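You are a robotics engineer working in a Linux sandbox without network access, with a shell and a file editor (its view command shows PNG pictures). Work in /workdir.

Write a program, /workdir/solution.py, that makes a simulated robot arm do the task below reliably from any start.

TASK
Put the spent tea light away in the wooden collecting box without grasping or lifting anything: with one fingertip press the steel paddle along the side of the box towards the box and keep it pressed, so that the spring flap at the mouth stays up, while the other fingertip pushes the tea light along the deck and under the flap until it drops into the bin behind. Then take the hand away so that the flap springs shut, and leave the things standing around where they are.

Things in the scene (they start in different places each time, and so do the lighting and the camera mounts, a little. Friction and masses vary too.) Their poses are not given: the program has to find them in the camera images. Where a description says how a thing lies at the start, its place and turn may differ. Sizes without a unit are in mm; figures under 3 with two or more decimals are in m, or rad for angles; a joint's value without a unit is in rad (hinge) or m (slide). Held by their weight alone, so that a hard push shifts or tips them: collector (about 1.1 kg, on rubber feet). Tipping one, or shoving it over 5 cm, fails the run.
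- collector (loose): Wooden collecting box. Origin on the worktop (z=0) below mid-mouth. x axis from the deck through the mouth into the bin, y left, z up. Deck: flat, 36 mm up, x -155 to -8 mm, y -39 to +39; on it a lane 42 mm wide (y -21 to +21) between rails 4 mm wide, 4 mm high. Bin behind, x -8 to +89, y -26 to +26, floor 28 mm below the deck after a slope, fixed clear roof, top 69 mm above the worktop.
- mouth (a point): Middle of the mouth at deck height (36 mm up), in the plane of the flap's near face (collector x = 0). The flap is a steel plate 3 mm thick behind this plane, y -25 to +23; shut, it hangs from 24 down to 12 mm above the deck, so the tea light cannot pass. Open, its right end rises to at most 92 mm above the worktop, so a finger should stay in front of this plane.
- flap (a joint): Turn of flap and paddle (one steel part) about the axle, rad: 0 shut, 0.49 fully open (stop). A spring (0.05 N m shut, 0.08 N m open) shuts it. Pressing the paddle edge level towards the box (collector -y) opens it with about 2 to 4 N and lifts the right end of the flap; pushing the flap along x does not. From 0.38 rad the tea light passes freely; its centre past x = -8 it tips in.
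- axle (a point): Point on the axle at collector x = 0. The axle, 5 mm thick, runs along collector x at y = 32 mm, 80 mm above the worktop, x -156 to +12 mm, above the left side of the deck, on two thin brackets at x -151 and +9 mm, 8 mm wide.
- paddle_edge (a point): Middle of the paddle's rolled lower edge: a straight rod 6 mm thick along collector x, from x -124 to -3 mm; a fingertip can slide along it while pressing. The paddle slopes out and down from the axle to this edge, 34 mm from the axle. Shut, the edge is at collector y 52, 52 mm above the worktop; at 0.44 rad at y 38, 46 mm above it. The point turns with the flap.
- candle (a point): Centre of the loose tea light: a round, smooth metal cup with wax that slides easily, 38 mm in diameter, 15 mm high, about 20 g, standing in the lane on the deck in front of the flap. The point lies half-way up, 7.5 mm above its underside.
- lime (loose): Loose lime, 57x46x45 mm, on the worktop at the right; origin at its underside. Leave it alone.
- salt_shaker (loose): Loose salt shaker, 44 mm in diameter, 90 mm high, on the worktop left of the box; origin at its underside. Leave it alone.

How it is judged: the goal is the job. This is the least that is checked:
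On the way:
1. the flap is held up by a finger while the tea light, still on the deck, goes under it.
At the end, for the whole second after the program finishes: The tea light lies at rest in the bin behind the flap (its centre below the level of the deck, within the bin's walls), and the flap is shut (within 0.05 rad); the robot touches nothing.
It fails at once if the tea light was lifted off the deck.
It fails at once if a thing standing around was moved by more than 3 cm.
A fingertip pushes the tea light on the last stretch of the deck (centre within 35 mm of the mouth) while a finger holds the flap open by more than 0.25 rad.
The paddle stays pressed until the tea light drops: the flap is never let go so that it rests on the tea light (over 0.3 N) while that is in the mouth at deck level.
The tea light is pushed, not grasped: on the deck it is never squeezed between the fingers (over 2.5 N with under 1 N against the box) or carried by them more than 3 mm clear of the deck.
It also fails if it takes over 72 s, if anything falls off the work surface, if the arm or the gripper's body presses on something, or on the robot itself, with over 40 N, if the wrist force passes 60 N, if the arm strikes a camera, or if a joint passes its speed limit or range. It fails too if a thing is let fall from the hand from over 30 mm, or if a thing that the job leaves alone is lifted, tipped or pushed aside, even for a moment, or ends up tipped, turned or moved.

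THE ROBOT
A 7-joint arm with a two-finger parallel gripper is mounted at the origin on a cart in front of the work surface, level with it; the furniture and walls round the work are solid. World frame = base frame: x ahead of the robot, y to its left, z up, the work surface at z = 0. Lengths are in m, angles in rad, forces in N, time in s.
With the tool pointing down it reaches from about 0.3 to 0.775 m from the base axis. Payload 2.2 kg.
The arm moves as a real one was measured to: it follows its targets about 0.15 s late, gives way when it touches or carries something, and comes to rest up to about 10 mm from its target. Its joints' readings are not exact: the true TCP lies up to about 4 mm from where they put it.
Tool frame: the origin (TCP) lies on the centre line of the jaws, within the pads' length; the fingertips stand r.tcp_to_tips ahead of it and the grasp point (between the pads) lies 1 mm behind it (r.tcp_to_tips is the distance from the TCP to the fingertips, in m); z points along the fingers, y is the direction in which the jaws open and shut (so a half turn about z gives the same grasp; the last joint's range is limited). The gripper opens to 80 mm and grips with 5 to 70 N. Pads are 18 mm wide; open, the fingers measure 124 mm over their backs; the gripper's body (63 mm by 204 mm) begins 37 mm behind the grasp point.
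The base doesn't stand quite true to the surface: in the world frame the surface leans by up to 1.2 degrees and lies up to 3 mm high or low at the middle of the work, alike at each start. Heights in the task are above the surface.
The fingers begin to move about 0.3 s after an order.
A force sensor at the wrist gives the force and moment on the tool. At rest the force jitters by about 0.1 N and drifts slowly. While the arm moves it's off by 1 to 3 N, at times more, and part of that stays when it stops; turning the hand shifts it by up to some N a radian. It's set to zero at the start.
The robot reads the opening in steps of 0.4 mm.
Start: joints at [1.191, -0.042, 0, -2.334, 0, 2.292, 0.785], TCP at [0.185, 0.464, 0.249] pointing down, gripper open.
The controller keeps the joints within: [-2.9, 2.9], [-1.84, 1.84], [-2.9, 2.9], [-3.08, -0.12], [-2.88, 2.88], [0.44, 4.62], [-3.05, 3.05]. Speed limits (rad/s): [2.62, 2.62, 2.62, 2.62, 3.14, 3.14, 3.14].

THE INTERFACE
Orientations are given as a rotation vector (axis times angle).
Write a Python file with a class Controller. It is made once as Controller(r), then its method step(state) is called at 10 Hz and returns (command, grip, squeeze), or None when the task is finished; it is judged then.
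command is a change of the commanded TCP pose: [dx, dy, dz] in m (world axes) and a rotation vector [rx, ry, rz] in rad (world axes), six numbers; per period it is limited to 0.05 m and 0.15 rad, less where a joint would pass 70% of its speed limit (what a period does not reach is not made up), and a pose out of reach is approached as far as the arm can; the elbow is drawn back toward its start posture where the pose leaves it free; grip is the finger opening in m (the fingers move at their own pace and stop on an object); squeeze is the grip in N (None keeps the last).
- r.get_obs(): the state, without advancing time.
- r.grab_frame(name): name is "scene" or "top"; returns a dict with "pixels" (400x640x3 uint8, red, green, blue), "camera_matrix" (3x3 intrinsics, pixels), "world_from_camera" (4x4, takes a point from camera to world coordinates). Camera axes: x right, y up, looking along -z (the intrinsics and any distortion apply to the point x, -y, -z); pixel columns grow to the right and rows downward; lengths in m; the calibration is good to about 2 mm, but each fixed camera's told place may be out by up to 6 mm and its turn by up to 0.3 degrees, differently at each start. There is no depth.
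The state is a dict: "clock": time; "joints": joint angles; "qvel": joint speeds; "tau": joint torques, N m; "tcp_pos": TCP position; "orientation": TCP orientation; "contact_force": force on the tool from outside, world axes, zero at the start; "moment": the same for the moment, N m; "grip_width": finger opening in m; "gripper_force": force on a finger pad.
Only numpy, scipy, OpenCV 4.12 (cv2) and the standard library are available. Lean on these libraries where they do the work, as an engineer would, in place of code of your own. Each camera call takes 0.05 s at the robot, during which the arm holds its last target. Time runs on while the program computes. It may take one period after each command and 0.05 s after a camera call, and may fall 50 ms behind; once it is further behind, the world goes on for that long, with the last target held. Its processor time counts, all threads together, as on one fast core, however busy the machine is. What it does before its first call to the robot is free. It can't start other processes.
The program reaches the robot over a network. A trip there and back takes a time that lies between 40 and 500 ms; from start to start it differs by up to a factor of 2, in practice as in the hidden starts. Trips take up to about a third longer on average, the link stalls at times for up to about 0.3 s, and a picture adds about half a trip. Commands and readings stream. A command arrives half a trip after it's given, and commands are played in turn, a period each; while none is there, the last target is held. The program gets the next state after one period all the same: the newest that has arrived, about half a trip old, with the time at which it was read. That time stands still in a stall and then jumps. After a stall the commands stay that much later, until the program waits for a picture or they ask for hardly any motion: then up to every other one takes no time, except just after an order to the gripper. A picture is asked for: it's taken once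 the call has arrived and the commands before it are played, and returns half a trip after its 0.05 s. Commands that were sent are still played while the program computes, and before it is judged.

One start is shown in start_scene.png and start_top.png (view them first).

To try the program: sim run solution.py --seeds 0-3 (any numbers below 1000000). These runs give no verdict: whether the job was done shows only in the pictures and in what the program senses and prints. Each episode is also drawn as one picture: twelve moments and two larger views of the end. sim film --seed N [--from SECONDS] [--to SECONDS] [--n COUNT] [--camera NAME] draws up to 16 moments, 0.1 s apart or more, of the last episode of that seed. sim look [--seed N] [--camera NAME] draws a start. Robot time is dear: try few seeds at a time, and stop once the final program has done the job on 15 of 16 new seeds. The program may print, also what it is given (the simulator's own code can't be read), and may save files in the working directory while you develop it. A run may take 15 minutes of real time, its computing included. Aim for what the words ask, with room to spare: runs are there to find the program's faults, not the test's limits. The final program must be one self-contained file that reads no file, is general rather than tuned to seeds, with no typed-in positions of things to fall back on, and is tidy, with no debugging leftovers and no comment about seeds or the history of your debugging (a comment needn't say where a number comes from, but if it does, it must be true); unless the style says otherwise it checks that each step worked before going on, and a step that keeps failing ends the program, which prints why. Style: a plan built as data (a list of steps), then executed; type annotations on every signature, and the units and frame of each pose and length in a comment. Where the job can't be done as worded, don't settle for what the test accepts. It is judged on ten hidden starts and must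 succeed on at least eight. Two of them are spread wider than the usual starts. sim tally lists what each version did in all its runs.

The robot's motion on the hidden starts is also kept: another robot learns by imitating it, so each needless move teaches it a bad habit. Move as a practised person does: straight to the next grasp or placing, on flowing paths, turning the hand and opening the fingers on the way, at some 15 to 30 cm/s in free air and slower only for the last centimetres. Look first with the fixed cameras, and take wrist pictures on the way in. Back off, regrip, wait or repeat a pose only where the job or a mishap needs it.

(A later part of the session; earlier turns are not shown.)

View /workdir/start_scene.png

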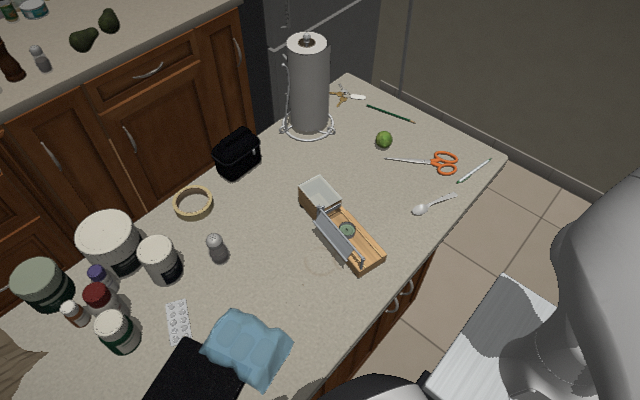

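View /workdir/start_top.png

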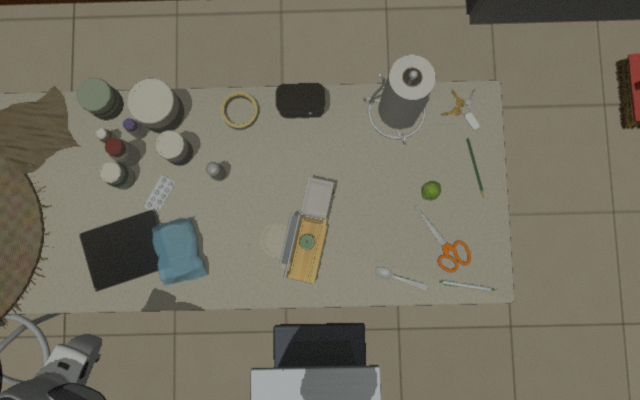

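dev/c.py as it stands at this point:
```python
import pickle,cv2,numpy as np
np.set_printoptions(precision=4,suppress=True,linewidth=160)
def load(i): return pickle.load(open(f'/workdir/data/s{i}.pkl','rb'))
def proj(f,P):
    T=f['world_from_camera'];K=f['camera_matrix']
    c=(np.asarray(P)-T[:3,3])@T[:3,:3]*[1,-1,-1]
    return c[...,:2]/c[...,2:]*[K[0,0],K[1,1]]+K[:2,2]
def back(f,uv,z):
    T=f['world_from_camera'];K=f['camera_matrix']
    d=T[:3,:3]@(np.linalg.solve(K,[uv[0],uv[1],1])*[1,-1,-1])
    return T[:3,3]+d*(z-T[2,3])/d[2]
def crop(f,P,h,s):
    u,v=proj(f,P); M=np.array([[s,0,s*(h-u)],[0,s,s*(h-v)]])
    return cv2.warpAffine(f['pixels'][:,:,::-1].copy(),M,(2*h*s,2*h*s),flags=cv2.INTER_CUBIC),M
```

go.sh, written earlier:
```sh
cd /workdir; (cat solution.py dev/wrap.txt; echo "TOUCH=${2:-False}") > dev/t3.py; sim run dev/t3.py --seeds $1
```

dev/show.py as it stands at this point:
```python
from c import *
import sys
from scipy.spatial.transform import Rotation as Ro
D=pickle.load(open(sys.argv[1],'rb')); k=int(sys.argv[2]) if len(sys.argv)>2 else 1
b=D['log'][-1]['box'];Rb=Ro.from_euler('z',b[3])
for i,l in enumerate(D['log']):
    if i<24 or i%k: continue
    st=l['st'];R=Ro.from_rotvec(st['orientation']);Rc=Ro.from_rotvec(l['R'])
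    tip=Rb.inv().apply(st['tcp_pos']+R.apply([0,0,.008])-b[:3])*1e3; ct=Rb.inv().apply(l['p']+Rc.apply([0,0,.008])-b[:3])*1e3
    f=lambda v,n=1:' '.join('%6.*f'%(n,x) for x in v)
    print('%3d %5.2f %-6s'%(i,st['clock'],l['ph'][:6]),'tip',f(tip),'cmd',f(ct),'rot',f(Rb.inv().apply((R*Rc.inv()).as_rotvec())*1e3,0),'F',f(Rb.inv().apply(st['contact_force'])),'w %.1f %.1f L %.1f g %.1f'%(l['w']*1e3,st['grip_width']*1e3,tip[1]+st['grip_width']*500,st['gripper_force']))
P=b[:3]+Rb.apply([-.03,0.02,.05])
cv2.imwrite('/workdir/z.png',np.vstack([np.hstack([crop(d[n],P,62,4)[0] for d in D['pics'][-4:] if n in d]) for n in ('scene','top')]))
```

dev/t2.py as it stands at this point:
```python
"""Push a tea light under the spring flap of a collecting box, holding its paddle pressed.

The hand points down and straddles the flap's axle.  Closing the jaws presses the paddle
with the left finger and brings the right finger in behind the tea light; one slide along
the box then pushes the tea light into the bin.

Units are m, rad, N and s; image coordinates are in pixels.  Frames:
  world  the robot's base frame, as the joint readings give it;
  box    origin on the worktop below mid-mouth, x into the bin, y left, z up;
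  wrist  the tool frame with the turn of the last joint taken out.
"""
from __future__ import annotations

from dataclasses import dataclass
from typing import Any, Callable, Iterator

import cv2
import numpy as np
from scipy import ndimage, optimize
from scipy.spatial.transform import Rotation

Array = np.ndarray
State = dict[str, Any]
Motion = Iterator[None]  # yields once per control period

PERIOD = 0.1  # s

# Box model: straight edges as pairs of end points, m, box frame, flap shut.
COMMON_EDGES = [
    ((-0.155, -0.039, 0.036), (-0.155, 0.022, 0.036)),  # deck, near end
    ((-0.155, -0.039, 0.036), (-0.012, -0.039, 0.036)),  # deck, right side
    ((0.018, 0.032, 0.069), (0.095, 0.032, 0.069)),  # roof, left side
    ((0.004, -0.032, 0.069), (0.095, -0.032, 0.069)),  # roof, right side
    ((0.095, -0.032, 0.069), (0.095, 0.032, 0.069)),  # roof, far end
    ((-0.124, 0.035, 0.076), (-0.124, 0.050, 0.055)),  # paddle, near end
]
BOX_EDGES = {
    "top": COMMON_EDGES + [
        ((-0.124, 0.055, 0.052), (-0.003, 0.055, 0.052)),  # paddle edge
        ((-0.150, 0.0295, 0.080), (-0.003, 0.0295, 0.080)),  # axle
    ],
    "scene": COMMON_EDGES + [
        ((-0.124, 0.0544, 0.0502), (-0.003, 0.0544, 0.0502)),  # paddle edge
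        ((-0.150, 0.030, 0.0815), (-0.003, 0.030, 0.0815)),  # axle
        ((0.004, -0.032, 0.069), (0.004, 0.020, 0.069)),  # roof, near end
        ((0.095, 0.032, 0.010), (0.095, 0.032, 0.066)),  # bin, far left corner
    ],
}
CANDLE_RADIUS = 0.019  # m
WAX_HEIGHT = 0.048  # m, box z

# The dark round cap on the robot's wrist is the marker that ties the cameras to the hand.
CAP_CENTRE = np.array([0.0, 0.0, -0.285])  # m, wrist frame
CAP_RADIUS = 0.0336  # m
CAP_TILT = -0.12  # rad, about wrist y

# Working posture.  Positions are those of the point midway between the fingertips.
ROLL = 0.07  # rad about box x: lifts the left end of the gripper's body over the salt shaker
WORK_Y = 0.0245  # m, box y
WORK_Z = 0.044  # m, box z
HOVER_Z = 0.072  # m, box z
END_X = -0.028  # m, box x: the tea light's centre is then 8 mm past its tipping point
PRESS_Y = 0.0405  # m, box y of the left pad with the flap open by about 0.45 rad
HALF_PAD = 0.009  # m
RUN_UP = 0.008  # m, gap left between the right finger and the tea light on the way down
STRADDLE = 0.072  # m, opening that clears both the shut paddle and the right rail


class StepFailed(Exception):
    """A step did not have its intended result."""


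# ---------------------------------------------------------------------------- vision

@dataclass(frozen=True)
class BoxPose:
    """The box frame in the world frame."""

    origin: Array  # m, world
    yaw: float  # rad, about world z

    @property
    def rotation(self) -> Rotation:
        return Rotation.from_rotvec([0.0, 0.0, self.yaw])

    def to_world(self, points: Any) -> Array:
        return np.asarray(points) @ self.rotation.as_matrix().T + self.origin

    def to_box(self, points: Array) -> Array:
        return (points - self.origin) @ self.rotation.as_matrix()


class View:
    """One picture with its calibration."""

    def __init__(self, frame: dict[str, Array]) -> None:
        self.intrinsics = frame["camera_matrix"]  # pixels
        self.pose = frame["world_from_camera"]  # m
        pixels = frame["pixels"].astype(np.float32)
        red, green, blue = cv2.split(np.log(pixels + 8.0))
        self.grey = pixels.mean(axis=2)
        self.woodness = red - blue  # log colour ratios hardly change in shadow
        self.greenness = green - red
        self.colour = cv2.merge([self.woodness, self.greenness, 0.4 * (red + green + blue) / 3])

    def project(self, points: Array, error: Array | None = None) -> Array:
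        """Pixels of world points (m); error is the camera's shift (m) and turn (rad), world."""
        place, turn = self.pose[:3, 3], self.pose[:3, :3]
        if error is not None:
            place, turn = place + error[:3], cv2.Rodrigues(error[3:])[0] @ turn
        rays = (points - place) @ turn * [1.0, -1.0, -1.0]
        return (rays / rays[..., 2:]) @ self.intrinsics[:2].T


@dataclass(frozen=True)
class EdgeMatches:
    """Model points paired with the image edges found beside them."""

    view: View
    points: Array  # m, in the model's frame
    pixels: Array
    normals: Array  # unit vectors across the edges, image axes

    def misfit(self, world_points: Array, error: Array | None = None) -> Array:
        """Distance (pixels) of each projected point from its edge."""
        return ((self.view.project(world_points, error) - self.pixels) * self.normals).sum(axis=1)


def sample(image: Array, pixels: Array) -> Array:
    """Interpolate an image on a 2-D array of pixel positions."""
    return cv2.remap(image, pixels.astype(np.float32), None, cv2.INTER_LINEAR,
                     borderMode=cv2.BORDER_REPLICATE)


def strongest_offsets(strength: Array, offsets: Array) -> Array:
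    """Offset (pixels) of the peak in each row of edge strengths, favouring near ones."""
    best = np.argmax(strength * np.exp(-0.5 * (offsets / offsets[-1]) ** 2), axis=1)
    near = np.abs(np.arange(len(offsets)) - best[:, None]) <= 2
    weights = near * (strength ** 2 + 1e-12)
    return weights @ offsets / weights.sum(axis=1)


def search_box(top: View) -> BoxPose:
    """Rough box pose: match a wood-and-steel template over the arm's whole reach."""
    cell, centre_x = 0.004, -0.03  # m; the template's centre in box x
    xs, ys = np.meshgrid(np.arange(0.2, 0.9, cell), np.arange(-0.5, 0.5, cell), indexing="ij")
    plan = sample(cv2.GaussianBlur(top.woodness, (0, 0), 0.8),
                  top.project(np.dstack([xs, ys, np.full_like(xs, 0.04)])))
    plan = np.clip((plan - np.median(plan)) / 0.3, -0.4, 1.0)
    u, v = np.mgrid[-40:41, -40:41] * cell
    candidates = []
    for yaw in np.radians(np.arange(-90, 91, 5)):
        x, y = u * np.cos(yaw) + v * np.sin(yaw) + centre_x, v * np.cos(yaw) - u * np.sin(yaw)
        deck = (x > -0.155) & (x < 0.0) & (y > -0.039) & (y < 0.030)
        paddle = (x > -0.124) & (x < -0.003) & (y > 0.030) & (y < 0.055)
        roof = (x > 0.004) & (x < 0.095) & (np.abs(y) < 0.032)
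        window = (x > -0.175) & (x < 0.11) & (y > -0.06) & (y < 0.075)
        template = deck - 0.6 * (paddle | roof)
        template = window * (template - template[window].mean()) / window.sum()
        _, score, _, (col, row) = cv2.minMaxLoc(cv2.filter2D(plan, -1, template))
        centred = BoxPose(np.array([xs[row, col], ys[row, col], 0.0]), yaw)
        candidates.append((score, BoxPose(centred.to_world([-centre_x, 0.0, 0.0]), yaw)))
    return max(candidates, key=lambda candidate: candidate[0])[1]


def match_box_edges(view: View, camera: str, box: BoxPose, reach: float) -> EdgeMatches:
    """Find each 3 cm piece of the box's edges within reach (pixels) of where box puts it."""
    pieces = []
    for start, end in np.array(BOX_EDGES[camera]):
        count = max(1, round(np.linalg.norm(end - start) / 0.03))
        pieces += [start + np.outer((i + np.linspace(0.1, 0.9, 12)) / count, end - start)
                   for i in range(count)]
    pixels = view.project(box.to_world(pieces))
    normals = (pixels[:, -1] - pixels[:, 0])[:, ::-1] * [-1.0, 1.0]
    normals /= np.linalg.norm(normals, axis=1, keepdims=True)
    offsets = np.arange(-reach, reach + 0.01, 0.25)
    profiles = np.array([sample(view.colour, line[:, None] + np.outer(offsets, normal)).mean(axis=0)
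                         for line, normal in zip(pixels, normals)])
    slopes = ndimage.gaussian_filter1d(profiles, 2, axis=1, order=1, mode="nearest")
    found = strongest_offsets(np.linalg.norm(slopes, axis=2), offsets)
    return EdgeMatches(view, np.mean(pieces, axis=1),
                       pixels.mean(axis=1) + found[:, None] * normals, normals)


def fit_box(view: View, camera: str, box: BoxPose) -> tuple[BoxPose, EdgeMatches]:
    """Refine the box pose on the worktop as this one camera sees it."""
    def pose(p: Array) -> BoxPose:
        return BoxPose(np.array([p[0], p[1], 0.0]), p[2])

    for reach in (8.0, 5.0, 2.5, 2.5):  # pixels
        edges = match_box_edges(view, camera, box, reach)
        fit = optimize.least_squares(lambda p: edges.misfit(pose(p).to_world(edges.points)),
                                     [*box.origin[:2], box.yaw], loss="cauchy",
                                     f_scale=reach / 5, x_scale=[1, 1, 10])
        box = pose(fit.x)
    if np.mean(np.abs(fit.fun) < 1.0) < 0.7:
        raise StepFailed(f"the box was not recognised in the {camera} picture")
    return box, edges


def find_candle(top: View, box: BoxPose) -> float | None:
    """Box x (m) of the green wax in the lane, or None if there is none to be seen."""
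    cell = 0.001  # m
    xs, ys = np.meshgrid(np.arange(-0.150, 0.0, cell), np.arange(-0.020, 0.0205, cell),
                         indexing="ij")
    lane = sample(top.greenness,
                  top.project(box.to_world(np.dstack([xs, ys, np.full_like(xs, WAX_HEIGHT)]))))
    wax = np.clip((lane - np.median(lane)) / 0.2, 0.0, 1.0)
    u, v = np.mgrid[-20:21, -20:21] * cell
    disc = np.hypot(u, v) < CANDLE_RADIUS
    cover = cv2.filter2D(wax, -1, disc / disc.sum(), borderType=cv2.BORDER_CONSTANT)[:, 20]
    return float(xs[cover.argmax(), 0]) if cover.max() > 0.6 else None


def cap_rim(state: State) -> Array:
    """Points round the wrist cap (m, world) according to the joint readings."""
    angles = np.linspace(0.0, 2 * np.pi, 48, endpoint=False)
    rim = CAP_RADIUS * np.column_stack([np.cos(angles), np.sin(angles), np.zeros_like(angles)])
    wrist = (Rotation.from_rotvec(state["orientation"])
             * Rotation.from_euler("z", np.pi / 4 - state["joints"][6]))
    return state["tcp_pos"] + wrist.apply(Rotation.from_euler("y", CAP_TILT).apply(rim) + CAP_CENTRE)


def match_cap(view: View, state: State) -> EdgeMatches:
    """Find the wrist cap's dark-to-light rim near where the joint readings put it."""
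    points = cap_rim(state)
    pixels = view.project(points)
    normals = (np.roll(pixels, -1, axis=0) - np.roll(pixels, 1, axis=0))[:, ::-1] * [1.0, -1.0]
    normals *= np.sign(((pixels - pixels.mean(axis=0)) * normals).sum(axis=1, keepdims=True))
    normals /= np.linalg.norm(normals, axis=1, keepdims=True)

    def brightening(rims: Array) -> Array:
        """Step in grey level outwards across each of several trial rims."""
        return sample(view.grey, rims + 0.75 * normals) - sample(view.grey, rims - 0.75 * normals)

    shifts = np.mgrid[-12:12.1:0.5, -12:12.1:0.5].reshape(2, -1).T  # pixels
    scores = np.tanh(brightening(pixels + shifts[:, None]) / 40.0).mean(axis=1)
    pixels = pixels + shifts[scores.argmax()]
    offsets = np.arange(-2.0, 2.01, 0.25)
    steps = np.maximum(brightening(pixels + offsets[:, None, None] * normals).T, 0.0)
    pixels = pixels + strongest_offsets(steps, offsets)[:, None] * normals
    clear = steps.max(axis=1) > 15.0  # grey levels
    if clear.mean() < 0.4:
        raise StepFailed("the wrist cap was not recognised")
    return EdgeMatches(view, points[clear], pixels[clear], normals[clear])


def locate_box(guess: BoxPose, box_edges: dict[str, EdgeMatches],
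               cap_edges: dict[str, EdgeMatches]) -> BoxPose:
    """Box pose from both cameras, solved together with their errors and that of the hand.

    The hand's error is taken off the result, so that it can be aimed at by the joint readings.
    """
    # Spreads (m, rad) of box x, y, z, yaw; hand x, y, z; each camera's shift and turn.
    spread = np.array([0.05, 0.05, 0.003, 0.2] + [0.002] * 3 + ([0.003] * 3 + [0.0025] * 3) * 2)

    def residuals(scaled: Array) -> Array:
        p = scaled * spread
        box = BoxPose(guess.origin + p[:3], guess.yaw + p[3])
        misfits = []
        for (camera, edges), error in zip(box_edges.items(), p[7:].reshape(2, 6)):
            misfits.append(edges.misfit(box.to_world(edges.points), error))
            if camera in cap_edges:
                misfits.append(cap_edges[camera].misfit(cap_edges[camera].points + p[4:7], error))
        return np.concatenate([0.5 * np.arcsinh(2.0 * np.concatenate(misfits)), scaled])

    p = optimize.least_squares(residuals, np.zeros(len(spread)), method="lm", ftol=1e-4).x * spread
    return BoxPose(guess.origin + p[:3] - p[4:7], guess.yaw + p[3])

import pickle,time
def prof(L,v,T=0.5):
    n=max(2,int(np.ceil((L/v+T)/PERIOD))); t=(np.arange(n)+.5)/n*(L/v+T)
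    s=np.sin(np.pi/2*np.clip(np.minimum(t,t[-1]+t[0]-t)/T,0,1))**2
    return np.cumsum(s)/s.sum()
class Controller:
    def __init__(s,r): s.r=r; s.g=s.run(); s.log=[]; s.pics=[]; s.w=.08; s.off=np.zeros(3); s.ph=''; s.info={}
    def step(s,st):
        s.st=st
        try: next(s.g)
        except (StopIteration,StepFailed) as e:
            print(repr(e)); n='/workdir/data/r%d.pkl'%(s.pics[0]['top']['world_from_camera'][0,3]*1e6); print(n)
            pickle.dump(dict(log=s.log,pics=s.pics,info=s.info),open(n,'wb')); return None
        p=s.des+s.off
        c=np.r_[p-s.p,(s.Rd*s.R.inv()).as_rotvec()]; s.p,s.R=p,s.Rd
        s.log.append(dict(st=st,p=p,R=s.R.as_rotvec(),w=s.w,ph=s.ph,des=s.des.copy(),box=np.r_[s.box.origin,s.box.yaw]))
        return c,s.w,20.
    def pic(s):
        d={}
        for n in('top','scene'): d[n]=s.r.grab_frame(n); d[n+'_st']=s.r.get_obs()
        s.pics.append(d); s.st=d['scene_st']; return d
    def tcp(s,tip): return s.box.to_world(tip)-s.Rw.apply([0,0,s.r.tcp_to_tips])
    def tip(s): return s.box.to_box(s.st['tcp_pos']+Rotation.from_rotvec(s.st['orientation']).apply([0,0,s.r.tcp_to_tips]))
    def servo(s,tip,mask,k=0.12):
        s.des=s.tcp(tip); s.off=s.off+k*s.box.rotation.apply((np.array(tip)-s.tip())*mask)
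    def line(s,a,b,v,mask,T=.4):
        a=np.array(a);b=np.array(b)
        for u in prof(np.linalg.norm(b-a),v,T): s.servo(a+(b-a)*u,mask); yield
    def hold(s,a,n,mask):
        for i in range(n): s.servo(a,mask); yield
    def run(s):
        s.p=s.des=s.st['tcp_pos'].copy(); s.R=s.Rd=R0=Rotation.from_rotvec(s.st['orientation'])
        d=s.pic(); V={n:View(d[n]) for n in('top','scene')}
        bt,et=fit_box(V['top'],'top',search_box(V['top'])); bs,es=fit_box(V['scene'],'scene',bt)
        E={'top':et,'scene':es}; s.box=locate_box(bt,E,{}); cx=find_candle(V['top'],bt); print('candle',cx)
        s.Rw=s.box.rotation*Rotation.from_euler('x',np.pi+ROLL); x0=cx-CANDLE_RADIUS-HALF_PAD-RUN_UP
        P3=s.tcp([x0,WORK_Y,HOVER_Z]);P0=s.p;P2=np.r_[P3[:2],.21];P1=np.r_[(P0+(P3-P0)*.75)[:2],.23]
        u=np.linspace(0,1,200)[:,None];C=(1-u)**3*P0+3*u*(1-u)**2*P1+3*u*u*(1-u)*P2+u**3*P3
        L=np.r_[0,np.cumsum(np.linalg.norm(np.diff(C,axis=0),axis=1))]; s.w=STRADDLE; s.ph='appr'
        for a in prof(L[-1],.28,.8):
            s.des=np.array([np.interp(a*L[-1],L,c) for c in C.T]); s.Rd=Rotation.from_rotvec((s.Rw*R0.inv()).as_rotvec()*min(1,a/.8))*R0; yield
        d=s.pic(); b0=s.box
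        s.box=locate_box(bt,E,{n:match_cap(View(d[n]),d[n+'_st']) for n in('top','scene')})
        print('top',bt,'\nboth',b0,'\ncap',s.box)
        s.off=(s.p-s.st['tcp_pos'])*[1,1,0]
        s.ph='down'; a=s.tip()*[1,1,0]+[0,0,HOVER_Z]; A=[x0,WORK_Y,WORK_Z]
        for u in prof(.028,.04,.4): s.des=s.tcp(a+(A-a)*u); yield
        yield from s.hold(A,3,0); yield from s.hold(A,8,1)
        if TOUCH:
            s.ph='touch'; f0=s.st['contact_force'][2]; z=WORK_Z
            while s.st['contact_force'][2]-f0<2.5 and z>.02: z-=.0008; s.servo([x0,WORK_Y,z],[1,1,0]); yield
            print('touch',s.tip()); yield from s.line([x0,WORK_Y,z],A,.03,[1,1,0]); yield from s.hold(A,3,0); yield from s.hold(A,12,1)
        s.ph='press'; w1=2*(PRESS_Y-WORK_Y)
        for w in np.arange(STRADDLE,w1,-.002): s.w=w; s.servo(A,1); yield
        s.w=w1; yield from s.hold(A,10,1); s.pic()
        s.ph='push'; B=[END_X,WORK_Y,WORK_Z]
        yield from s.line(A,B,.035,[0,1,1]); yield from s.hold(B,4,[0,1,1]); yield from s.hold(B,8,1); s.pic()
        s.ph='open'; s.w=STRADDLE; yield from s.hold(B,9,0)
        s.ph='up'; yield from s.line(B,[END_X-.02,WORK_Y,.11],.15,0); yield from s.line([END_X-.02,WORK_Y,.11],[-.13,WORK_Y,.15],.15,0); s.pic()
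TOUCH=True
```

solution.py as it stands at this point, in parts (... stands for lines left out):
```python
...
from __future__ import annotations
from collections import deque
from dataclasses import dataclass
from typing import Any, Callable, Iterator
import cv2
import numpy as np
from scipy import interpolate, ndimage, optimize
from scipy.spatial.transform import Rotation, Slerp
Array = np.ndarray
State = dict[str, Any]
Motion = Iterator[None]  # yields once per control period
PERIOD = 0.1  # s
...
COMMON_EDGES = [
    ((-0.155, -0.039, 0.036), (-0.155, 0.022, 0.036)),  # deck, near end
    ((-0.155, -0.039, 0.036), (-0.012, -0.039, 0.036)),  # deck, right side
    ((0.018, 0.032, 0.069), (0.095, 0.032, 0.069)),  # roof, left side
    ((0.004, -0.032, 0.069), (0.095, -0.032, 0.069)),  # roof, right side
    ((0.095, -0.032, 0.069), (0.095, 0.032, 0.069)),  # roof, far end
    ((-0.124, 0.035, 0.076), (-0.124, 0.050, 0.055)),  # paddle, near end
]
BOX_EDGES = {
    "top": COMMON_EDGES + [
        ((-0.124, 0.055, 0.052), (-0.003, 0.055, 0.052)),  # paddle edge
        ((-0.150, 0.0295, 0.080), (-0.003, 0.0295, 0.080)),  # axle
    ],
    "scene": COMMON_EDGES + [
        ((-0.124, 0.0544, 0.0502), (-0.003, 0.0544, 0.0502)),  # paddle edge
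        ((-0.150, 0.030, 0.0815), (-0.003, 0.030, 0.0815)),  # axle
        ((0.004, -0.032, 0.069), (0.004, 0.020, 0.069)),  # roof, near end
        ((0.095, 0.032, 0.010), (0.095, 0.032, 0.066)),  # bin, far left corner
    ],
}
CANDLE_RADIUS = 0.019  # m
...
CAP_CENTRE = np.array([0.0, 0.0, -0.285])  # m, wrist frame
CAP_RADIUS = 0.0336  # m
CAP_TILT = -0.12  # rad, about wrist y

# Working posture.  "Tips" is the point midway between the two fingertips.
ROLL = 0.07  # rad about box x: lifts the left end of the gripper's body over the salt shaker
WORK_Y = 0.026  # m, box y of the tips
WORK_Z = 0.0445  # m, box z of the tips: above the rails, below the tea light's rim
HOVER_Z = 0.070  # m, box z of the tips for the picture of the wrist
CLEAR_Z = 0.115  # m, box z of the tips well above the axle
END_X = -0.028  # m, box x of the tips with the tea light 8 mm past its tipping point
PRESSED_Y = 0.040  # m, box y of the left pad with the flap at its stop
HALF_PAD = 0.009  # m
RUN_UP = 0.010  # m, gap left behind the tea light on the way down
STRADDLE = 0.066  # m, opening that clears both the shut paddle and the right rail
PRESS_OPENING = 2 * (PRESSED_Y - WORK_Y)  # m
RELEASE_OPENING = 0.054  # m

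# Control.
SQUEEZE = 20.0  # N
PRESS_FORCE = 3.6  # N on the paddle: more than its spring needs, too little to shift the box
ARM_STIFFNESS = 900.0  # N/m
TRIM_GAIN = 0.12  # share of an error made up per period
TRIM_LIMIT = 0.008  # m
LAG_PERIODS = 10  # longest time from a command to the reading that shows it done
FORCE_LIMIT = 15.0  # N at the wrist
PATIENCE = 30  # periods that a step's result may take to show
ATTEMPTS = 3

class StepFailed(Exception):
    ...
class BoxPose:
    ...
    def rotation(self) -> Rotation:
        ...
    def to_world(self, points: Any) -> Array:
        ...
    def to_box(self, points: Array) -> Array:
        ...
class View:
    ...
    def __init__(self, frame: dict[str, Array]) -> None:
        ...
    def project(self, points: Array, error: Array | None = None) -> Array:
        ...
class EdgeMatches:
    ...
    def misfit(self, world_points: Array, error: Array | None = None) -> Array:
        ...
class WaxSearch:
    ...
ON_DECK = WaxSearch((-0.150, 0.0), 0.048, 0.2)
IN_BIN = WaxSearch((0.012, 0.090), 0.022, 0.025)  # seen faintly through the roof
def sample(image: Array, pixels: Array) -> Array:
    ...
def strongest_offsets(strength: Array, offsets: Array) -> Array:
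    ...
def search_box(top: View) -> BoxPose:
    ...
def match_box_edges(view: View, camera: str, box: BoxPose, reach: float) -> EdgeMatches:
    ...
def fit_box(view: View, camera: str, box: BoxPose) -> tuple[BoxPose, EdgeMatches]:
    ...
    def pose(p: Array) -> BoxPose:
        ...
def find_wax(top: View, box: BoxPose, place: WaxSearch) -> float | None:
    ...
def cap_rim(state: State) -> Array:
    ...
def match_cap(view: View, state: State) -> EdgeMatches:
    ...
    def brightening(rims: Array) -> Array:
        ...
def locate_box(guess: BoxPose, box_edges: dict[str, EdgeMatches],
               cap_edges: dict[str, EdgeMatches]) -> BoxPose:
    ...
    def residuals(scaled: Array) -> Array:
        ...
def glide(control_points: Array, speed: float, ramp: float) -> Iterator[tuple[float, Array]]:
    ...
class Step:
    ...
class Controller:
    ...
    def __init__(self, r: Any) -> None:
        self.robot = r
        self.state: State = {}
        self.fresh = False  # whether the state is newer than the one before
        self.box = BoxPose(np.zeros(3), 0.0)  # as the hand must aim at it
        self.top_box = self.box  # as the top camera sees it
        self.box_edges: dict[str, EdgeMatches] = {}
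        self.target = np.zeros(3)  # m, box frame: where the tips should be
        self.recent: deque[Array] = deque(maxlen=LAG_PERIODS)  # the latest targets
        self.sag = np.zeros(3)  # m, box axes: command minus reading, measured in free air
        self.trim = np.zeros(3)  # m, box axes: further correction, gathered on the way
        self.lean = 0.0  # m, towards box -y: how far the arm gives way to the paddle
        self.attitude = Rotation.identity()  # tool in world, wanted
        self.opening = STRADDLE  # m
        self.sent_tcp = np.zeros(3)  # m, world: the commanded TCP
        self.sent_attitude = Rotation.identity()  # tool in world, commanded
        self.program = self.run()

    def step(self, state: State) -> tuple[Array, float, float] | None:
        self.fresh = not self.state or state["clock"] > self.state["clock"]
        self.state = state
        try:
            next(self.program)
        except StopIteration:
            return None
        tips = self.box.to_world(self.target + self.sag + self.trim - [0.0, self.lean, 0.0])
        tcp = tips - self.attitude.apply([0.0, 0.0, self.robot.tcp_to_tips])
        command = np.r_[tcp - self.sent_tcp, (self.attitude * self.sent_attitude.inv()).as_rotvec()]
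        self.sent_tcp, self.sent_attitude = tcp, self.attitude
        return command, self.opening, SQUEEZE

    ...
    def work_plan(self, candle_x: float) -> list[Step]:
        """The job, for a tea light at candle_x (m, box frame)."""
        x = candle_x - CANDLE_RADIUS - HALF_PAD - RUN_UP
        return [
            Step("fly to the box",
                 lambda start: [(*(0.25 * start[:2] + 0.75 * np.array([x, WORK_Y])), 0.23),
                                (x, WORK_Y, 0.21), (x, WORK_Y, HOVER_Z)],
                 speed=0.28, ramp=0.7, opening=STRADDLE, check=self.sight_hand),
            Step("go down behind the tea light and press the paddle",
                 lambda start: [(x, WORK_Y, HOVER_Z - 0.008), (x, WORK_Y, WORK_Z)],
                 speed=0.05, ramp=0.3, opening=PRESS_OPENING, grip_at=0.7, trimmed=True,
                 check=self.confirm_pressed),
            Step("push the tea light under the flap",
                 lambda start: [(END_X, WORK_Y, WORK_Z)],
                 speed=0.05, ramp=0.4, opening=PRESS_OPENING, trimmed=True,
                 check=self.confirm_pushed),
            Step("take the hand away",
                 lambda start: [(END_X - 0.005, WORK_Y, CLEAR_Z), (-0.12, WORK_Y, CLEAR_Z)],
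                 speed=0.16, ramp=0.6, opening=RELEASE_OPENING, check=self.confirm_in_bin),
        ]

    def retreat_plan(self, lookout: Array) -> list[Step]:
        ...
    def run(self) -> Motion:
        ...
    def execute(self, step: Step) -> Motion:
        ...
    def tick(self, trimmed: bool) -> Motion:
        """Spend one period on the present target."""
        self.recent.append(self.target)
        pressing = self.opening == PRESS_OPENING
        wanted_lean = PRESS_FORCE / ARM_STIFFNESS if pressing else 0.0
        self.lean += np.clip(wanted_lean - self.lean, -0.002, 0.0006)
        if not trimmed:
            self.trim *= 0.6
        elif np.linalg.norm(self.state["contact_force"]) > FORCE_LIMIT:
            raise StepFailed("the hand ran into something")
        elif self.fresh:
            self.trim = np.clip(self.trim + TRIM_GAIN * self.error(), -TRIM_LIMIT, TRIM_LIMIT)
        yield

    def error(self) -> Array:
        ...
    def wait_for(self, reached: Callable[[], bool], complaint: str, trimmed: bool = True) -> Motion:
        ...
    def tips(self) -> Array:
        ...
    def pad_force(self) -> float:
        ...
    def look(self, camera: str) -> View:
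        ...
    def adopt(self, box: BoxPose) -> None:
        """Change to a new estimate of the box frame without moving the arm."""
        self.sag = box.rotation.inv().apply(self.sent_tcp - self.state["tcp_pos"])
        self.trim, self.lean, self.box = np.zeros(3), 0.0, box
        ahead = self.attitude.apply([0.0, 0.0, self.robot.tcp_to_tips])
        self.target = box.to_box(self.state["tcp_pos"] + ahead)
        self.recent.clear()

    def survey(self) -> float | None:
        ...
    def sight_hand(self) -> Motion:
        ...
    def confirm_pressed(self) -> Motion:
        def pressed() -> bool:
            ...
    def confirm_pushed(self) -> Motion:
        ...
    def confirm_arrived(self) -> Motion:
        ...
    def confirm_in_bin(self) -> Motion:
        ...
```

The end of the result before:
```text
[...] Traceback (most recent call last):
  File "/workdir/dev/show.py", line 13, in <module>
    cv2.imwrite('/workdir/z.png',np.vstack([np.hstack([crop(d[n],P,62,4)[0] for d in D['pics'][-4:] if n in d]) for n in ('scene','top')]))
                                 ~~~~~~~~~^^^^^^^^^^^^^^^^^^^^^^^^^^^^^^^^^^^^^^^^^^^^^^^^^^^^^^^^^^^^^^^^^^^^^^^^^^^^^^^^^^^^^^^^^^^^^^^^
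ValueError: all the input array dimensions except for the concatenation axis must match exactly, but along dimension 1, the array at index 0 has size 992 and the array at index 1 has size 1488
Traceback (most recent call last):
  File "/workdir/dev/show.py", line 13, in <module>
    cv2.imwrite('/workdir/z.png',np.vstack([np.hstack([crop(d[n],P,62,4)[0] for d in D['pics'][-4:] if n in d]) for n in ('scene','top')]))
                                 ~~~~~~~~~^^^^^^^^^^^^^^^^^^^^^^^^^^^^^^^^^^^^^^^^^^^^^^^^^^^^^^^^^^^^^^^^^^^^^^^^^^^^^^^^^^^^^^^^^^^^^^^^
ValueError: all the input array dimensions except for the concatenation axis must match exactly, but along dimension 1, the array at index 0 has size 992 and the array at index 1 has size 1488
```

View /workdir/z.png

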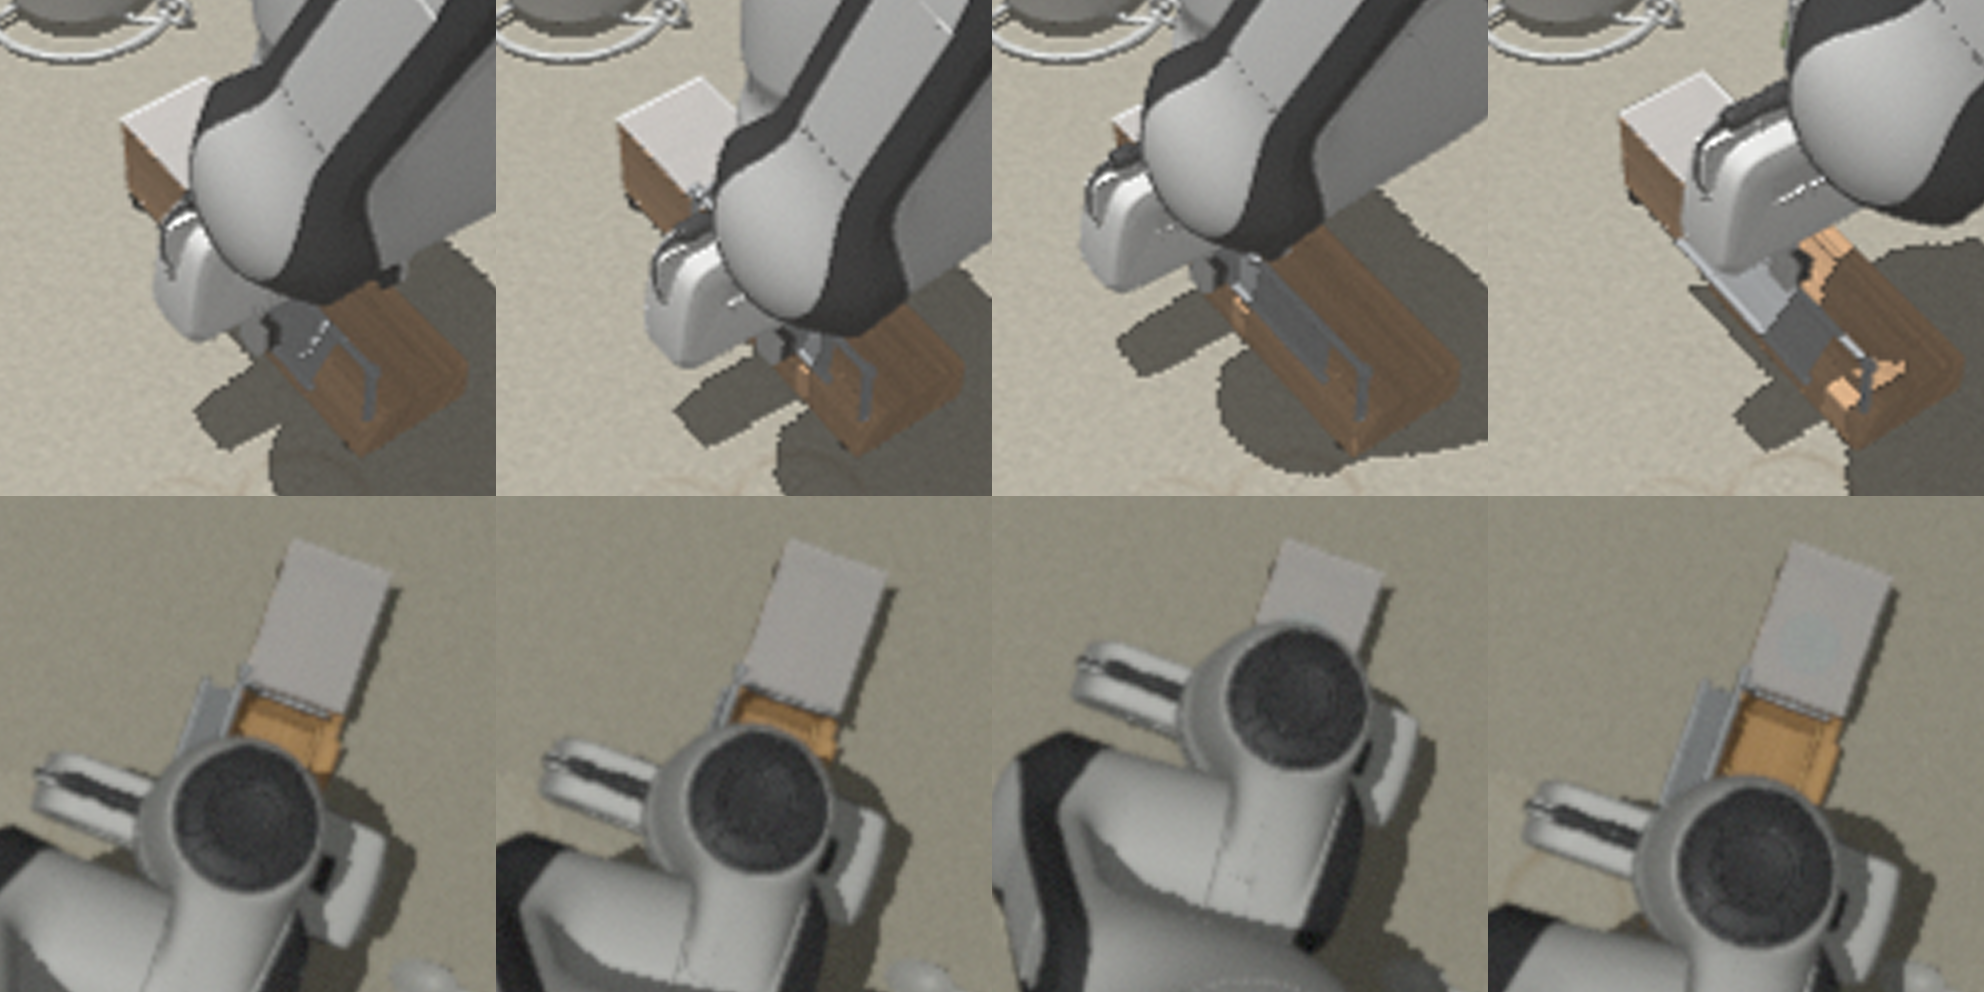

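```bash
cd /workdir; sed -i "s/for d in D\['pics'\]\[-4:\] if n in d\]) for n in ('scene','top')\]))/for d in D['pics'] for n in ('scene','top') if n in d])]))/" dev/show.py; time sim look --seed 100 --camera top; ls -la pics | tail; python3 -c "
import cv2,glob
for f in glob.glob('pics/look*'): print(f,cv2.imread(f).shape)"
```

```text
picture: /workdir/pics/look_1.png
total 4392
drwxr-xr-x 2 agent agent    4096 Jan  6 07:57 .
drwxr-xr-x 5 agent agent    4096 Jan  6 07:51 ..
-rw-r--r-- 1 agent agent 1113184 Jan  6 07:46 film_13_8.png
-rw-r--r-- 1 agent agent  970139 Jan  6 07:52 film_14_0.png
-rw-r--r-- 1 agent agent  963555 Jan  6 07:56 film_16_1.png
-rw-r--r-- 1 agent agent 1073378 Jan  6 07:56 film_16_2.png
-rw-r--r-- 1 agent agent  358290 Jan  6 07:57 look_1.png
pics/look_1.png (400, 640, 3)

real	0m2.547s
user	0m0.023s
sys	0m0.008s
```

```bash
cd /workdir; mkdir -p looks; for i in $(seq 100 179); do f=$(sim look --seed $i --camera top | awk '{print $2}'); mv $f looks/t$i.png; done; cat > dev/stats.py <<'E'
from c import *
import sys; sys.path.insert(0,'..')
import solution as S
f0=load(4)['top']; d8=load(8)['top']
tpl=cv2.cvtColor(d8['pixels'],cv2.COLOR_RGB2GRAY)[187-13:187+14,210-13:210+16]
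out=[];ims=[]
for i in range(100,180):
    px=cv2.imread(f'../looks/t{i}.png')[:,:,::-1].copy(); f=dict(f0,pixels=px); V=S.View(f)
    try: b,e=S.fit_box(V,'top',S.search_box(V))
    except S.StepFailed as x: print(i,x); continue
    r=cv2.matchTemplate(cv2.cvtColor(px,cv2.COLOR_RGB2GRAY)[125:215,175:260],tpl,cv2.TM_CCOEFF_NORMED); _,sc,_,(u,v)=cv2.minMaxLoc(r); uv=(u+175+13,v+125+13)
    sh=b.to_box(back(f,uv,.085))*1e3
    out.append((np.hypot(max(sh[0]-0,0),max(sh[1]-130,0)),i,sh[:2].round(),round(sc,2),S.find_wax(V,b,S.ON_DECK),S.find_wax(V,b,S.IN_BIN),b.origin[:2].round(3),round(np.degrees(b.yaw)),px,uv))
out.sort(key=lambda o:o[0])
for o in out[:14]: print(o[1:8])
c=[o[4] for o in out]; print(len(out),min(c),max(c),[(o[1],o[5]) for o in out if o[5]], np.min([o[6] for o in out],0),np.max([o[6] for o in out],0),min(o[7] for o in out),max(o[7] for o in out))
L=[cv2.resize(cv2.circle(o[8][:,:,::-1].copy(),o[9],1,(0,0,255),-1)[100:290,150:340],None,fx=2,fy=2) for o in out[:12]]
cv2.imwrite('../z.png',np.vstack([np.hstack(L[i:i+4]) for i in (0,4,8)]))
E
cd dev; python3 stats.py
```

View /workdir/z.png

```text
(105, array([-22., 102.]), 0.96, -0.07099999999999992, None, array([0.643, 0.132]), 0)
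(119, array([ -8., 129.]), 0.94, -0.058999999999999914, None, array([0.564, 0.147]), -14)
(154, array([ -9., 162.]), 0.58, -0.05299999999999991, None, array([0.637, 0.083]), -15)
(125, array([-84., 167.]), 0.97, -0.08199999999999993, None, array([0.676, 0.012]), -15)
(137, array([37., 77.]), 0.93, -0.05199999999999991, None, array([0.607, 0.161]), 11)
(109, array([ 10., 170.]), 0.97, -0.06299999999999992, None, array([0.576, 0.076]), -9)
(172, array([  6., 178.]), 0.91, -0.06699999999999992, None, array([0.64 , 0.084]), -10)
(165, array([59., 98.]), 0.89, -0.05399999999999991, None, array([0.665, 0.109]), 15)
(128, array([ 64., 147.]), 0.9, -0.08199999999999993, None, array([0.635, 0.09 ]), -4)
(102, array([-12., 198.]), 0.64, -0.061999999999999916, None, array([0.611, 0.026]), -8)
(161, array([ 34., 191.]), 0.83, -0.06399999999999992, None, array([0.617, 0.064]), -10)
(147, array([76., 97.]), 0.94, -0.05699999999999991, None, array([0.511, 0.152]), 1)
(157, array([ 40., 195.]), 0.6, -0.07499999999999993, None, array([0.588, 0.066]), -14)
(126, array([ 76., 105.]), 0.91, -0.08099999999999993, None, array([0.577, 0.136]), 19)
80 -0.08699999999999994 -0.048999999999999905 [] [ 0.482 -0.192] [0.692 0.161] -21 19
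```

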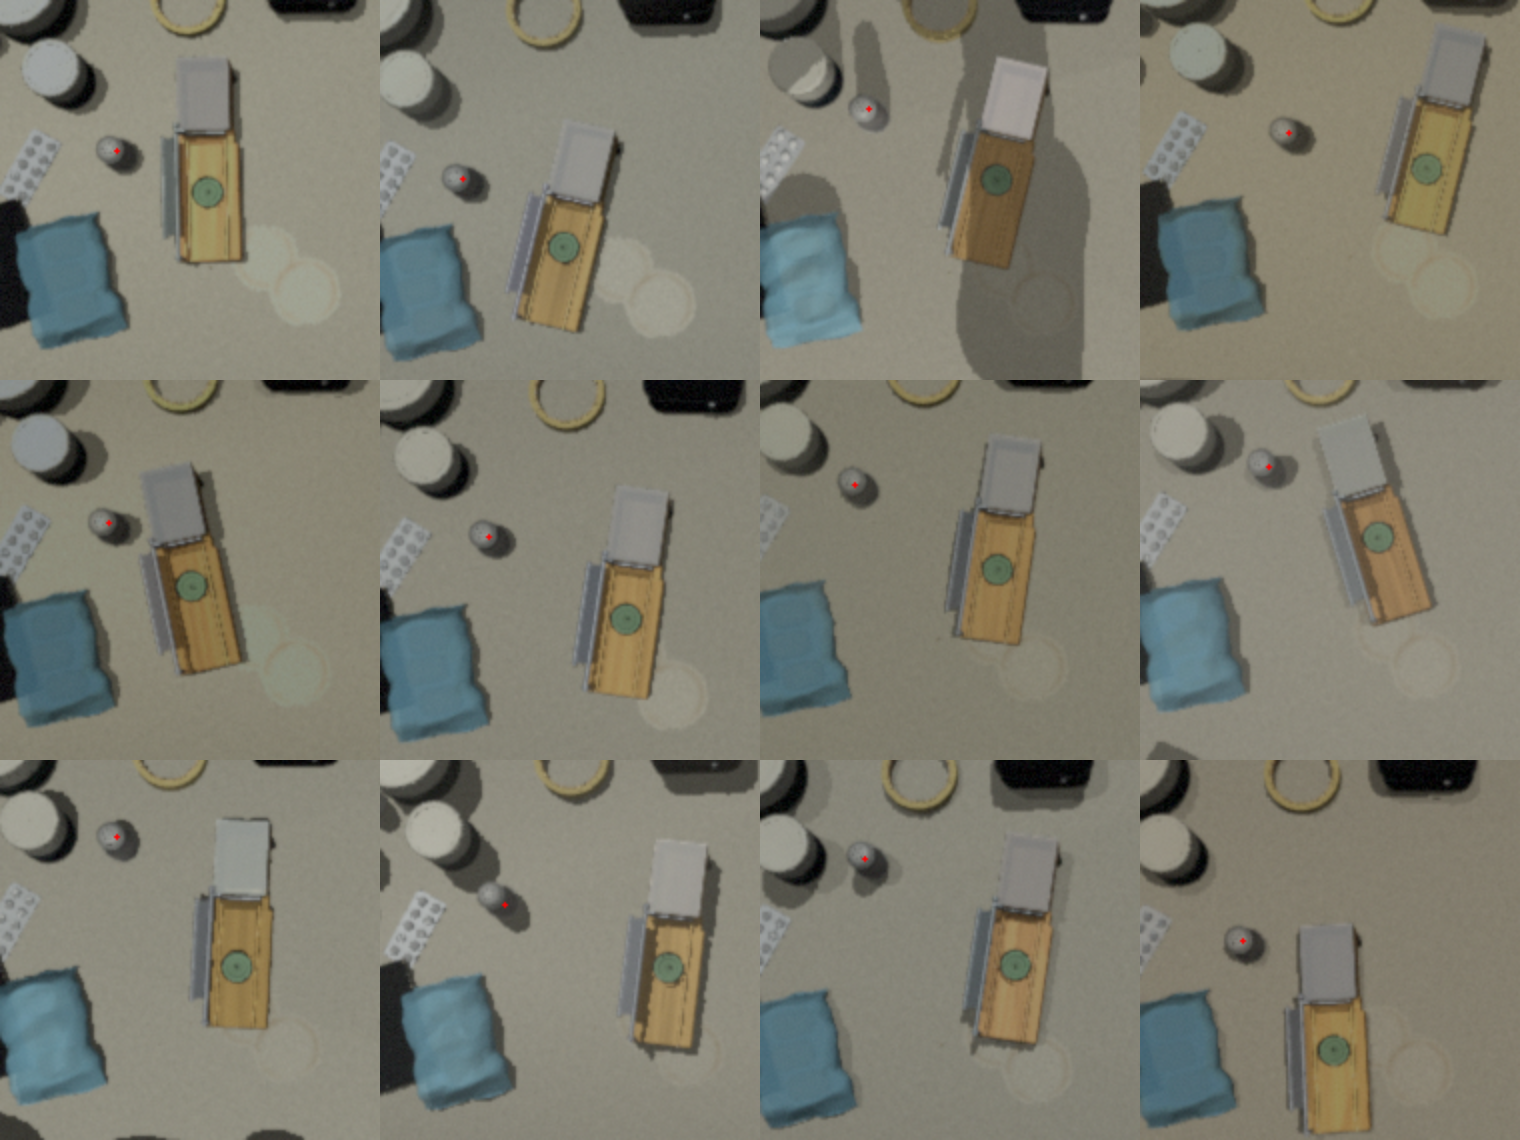

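```bash
cd /workdir; python3 - <<'E'
s=open('solution.py').read()
s=s.replace("WORK_Z = 0.0445","WORK_Z = 0.043")
s=s.replace("RUN_UP = 0.010  # m, gap left behind the tea light on the way down\n","RUN_UP = (0.005, 0.010)  # m, least and usual gap behind the tea light on the way down\nPADDLE_START_X = -0.119  # m, box x of the tips with most of the left pad on the paddle\n")
s=s.replace("        x = candle_x - CANDLE_RADIUS - HALF_PAD - RUN_UP\n","        touching_x = candle_x - CANDLE_RADIUS - HALF_PAD\n        x = touching_x - np.clip(touching_x - PADDLE_START_X, *RUN_UP)\n")
s=s.replace("TRIM_GAIN =","SHORTFALL = 0.0024  # m: a slow descent stops this much higher than a fast one\nRISE_PER_SPEED = 0.06  # s: the tips ride higher by this times their speed along box x\nTRIM_GAIN =")
s=s.replace("""        self.lean = 0.0  # m, towards box -y: how far the arm gives way to the paddle
""","""        self.lean = 0.0  # m, towards box -y: how far the arm gives way to the paddle
        self.dip = 0.0  # m, downwards: how far the arm rides high in slow moves
""")
s=s.replace("""        tips = self.box.to_world(self.target + self.sag + self.trim - [0.0, self.lean, 0.0])
""","""        correction = self.sag + self.trim - [0.0, self.lean, self.dip]
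        tips = self.box.to_world(self.target + correction)
""")
s=s.replace("""        self.recent.append(self.target)
""","""        advance = (self.target[0] - self.recent[-1][0]) / PERIOD if self.recent else 0.0  # m/s
        self.recent.append(self.target)
        wanted_dip = SHORTFALL + RISE_PER_SPEED * max(advance, 0.0) if trimmed else 0.0
        self.dip += 0.6 * (wanted_dip - self.dip)
""")
s=s.replace("self.trim, self.lean, self.box = np.zeros(3), 0.0, box","self.trim, self.lean, self.dip, self.box = np.zeros(3), 0.0, 0.0, box")
open('solution.py','w').write(s)
w=open('dev/wrap.txt').read()
a=w.index("            s.ph='touch'");b=w.index("            s.info['touch']")
w=w[:a]+"""            s.ph='touch'
            for i in range(3): s.recent.append(s.target); yield
            while s.pad_force()<4.6 and s.opening>.01: s.opening-=.0012; yield
            s.info['stop']=s.state; print('stop',s.tips(),s.tips()[1]+s.state['grip_width']/2)
            s.opening=.064
            for _,s.target in glide(np.array([s.target,[-.04,.031,.054],[-.05,.030,.046]]),.04,.4): yield from s.tick(False)
            for i in range(5): yield from s.tick(False)
            f0=s.state['contact_force'][2]
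            while s.state['contact_force'][2]-f0<1.8 and s.target[2]>.02:
                s.target=s.target-[0,0,.001]; yield from s.tick(False)
"""+w[b:]
open('dev/wrap.txt','w').write(w)
E
sh dev/go.sh 3-6 True
```

```text
seed 3: ran (16.46 s, 0.12 s of it while the program computed)
  peaks (forces smoothed over 0.04 s; joint_speed as a share of its limit): {'wrist_N': 7.32, 'joint_speed': 0.33}
  printed:
    stop [-0.02758442  0.02834203  0.0393759 ] 0.04213903215135159
    touch [-0.04953528  0.03001373  0.03863212]
    Done: the tea light is in the bin.
    /workdir/data/r404500.pkl
    push x -121.0..-38.0 z 38.7..46.7 | last stretch pad_y 39.8..42.7 force 2.4..6.4
seed 4: ran (15.42 s, 0.12 s of it while the program computed)
  peaks (forces smoothed over 0.04 s; joint_speed as a share of its limit): {'wrist_N': 5.49, 'joint_speed': 0.31}
  printed:
    stop [-0.02774876  0.02756679  0.04284666] 0.040607785967547896
    touch [-0.04550712  0.03191031  0.0407308 ]
    Done: the tea light is in the bin.
    /workdir/data/r405541.pkl
    push x -103.2..-37.3 z 42.4..44.1 | last stretch pad_y 40.8..40.8 force 3.5..3.7
seed 5: ran (14.8 s, 0.13 s of it while the program computed)
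  peaks (forces smoothed over 0.04 s; joint_speed as a share of its limit): {'wrist_N': 4.97, 'joint_speed': 0.29}
  printed:
    stop [-0.02768454  0.02751716  0.04233685] 0.040369163103368605
    touch [-0.04527431  0.03101264  0.04048819]
    Done: the tea light is in the bin.
    /workdir/data/r379551.pkl
    push x -115.2..-36.9 z 41.8..43.8 | last stretch pad_y 40.5..40.6 force 3.5..3.8
seed 6: ran (15.51 s, 0.12 s of it while the program computed)
  peaks (forces smoothed over 0.04 s; joint_speed as a share of its limit): {'wrist_N': 5.46, 'joint_speed': 0.28}
  printed:
    stop [-0.02706814  0.0285472   0.04275265] 0.037808198455142696
    touch [-0.04296001  0.03065379  0.0428321 ]
    Done: the tea light is in the bin.
    /workdir/data/r387318.pkl
    push x -88.6..-35.4 z 41.8..43.7 | last stretch pad_y 41.7..41.9 force 3.9..4.1
seed 3 drawn, picture: /workdir/pics/film_20_3.png
seed 4 drawn, picture: /workdir/pics/film_20_4.png
seed 5 drawn, picture: /workdir/pics/film_20_5.png
seed 6 drawn, picture: /workdir/pics/film_20_6.png
4 run
```

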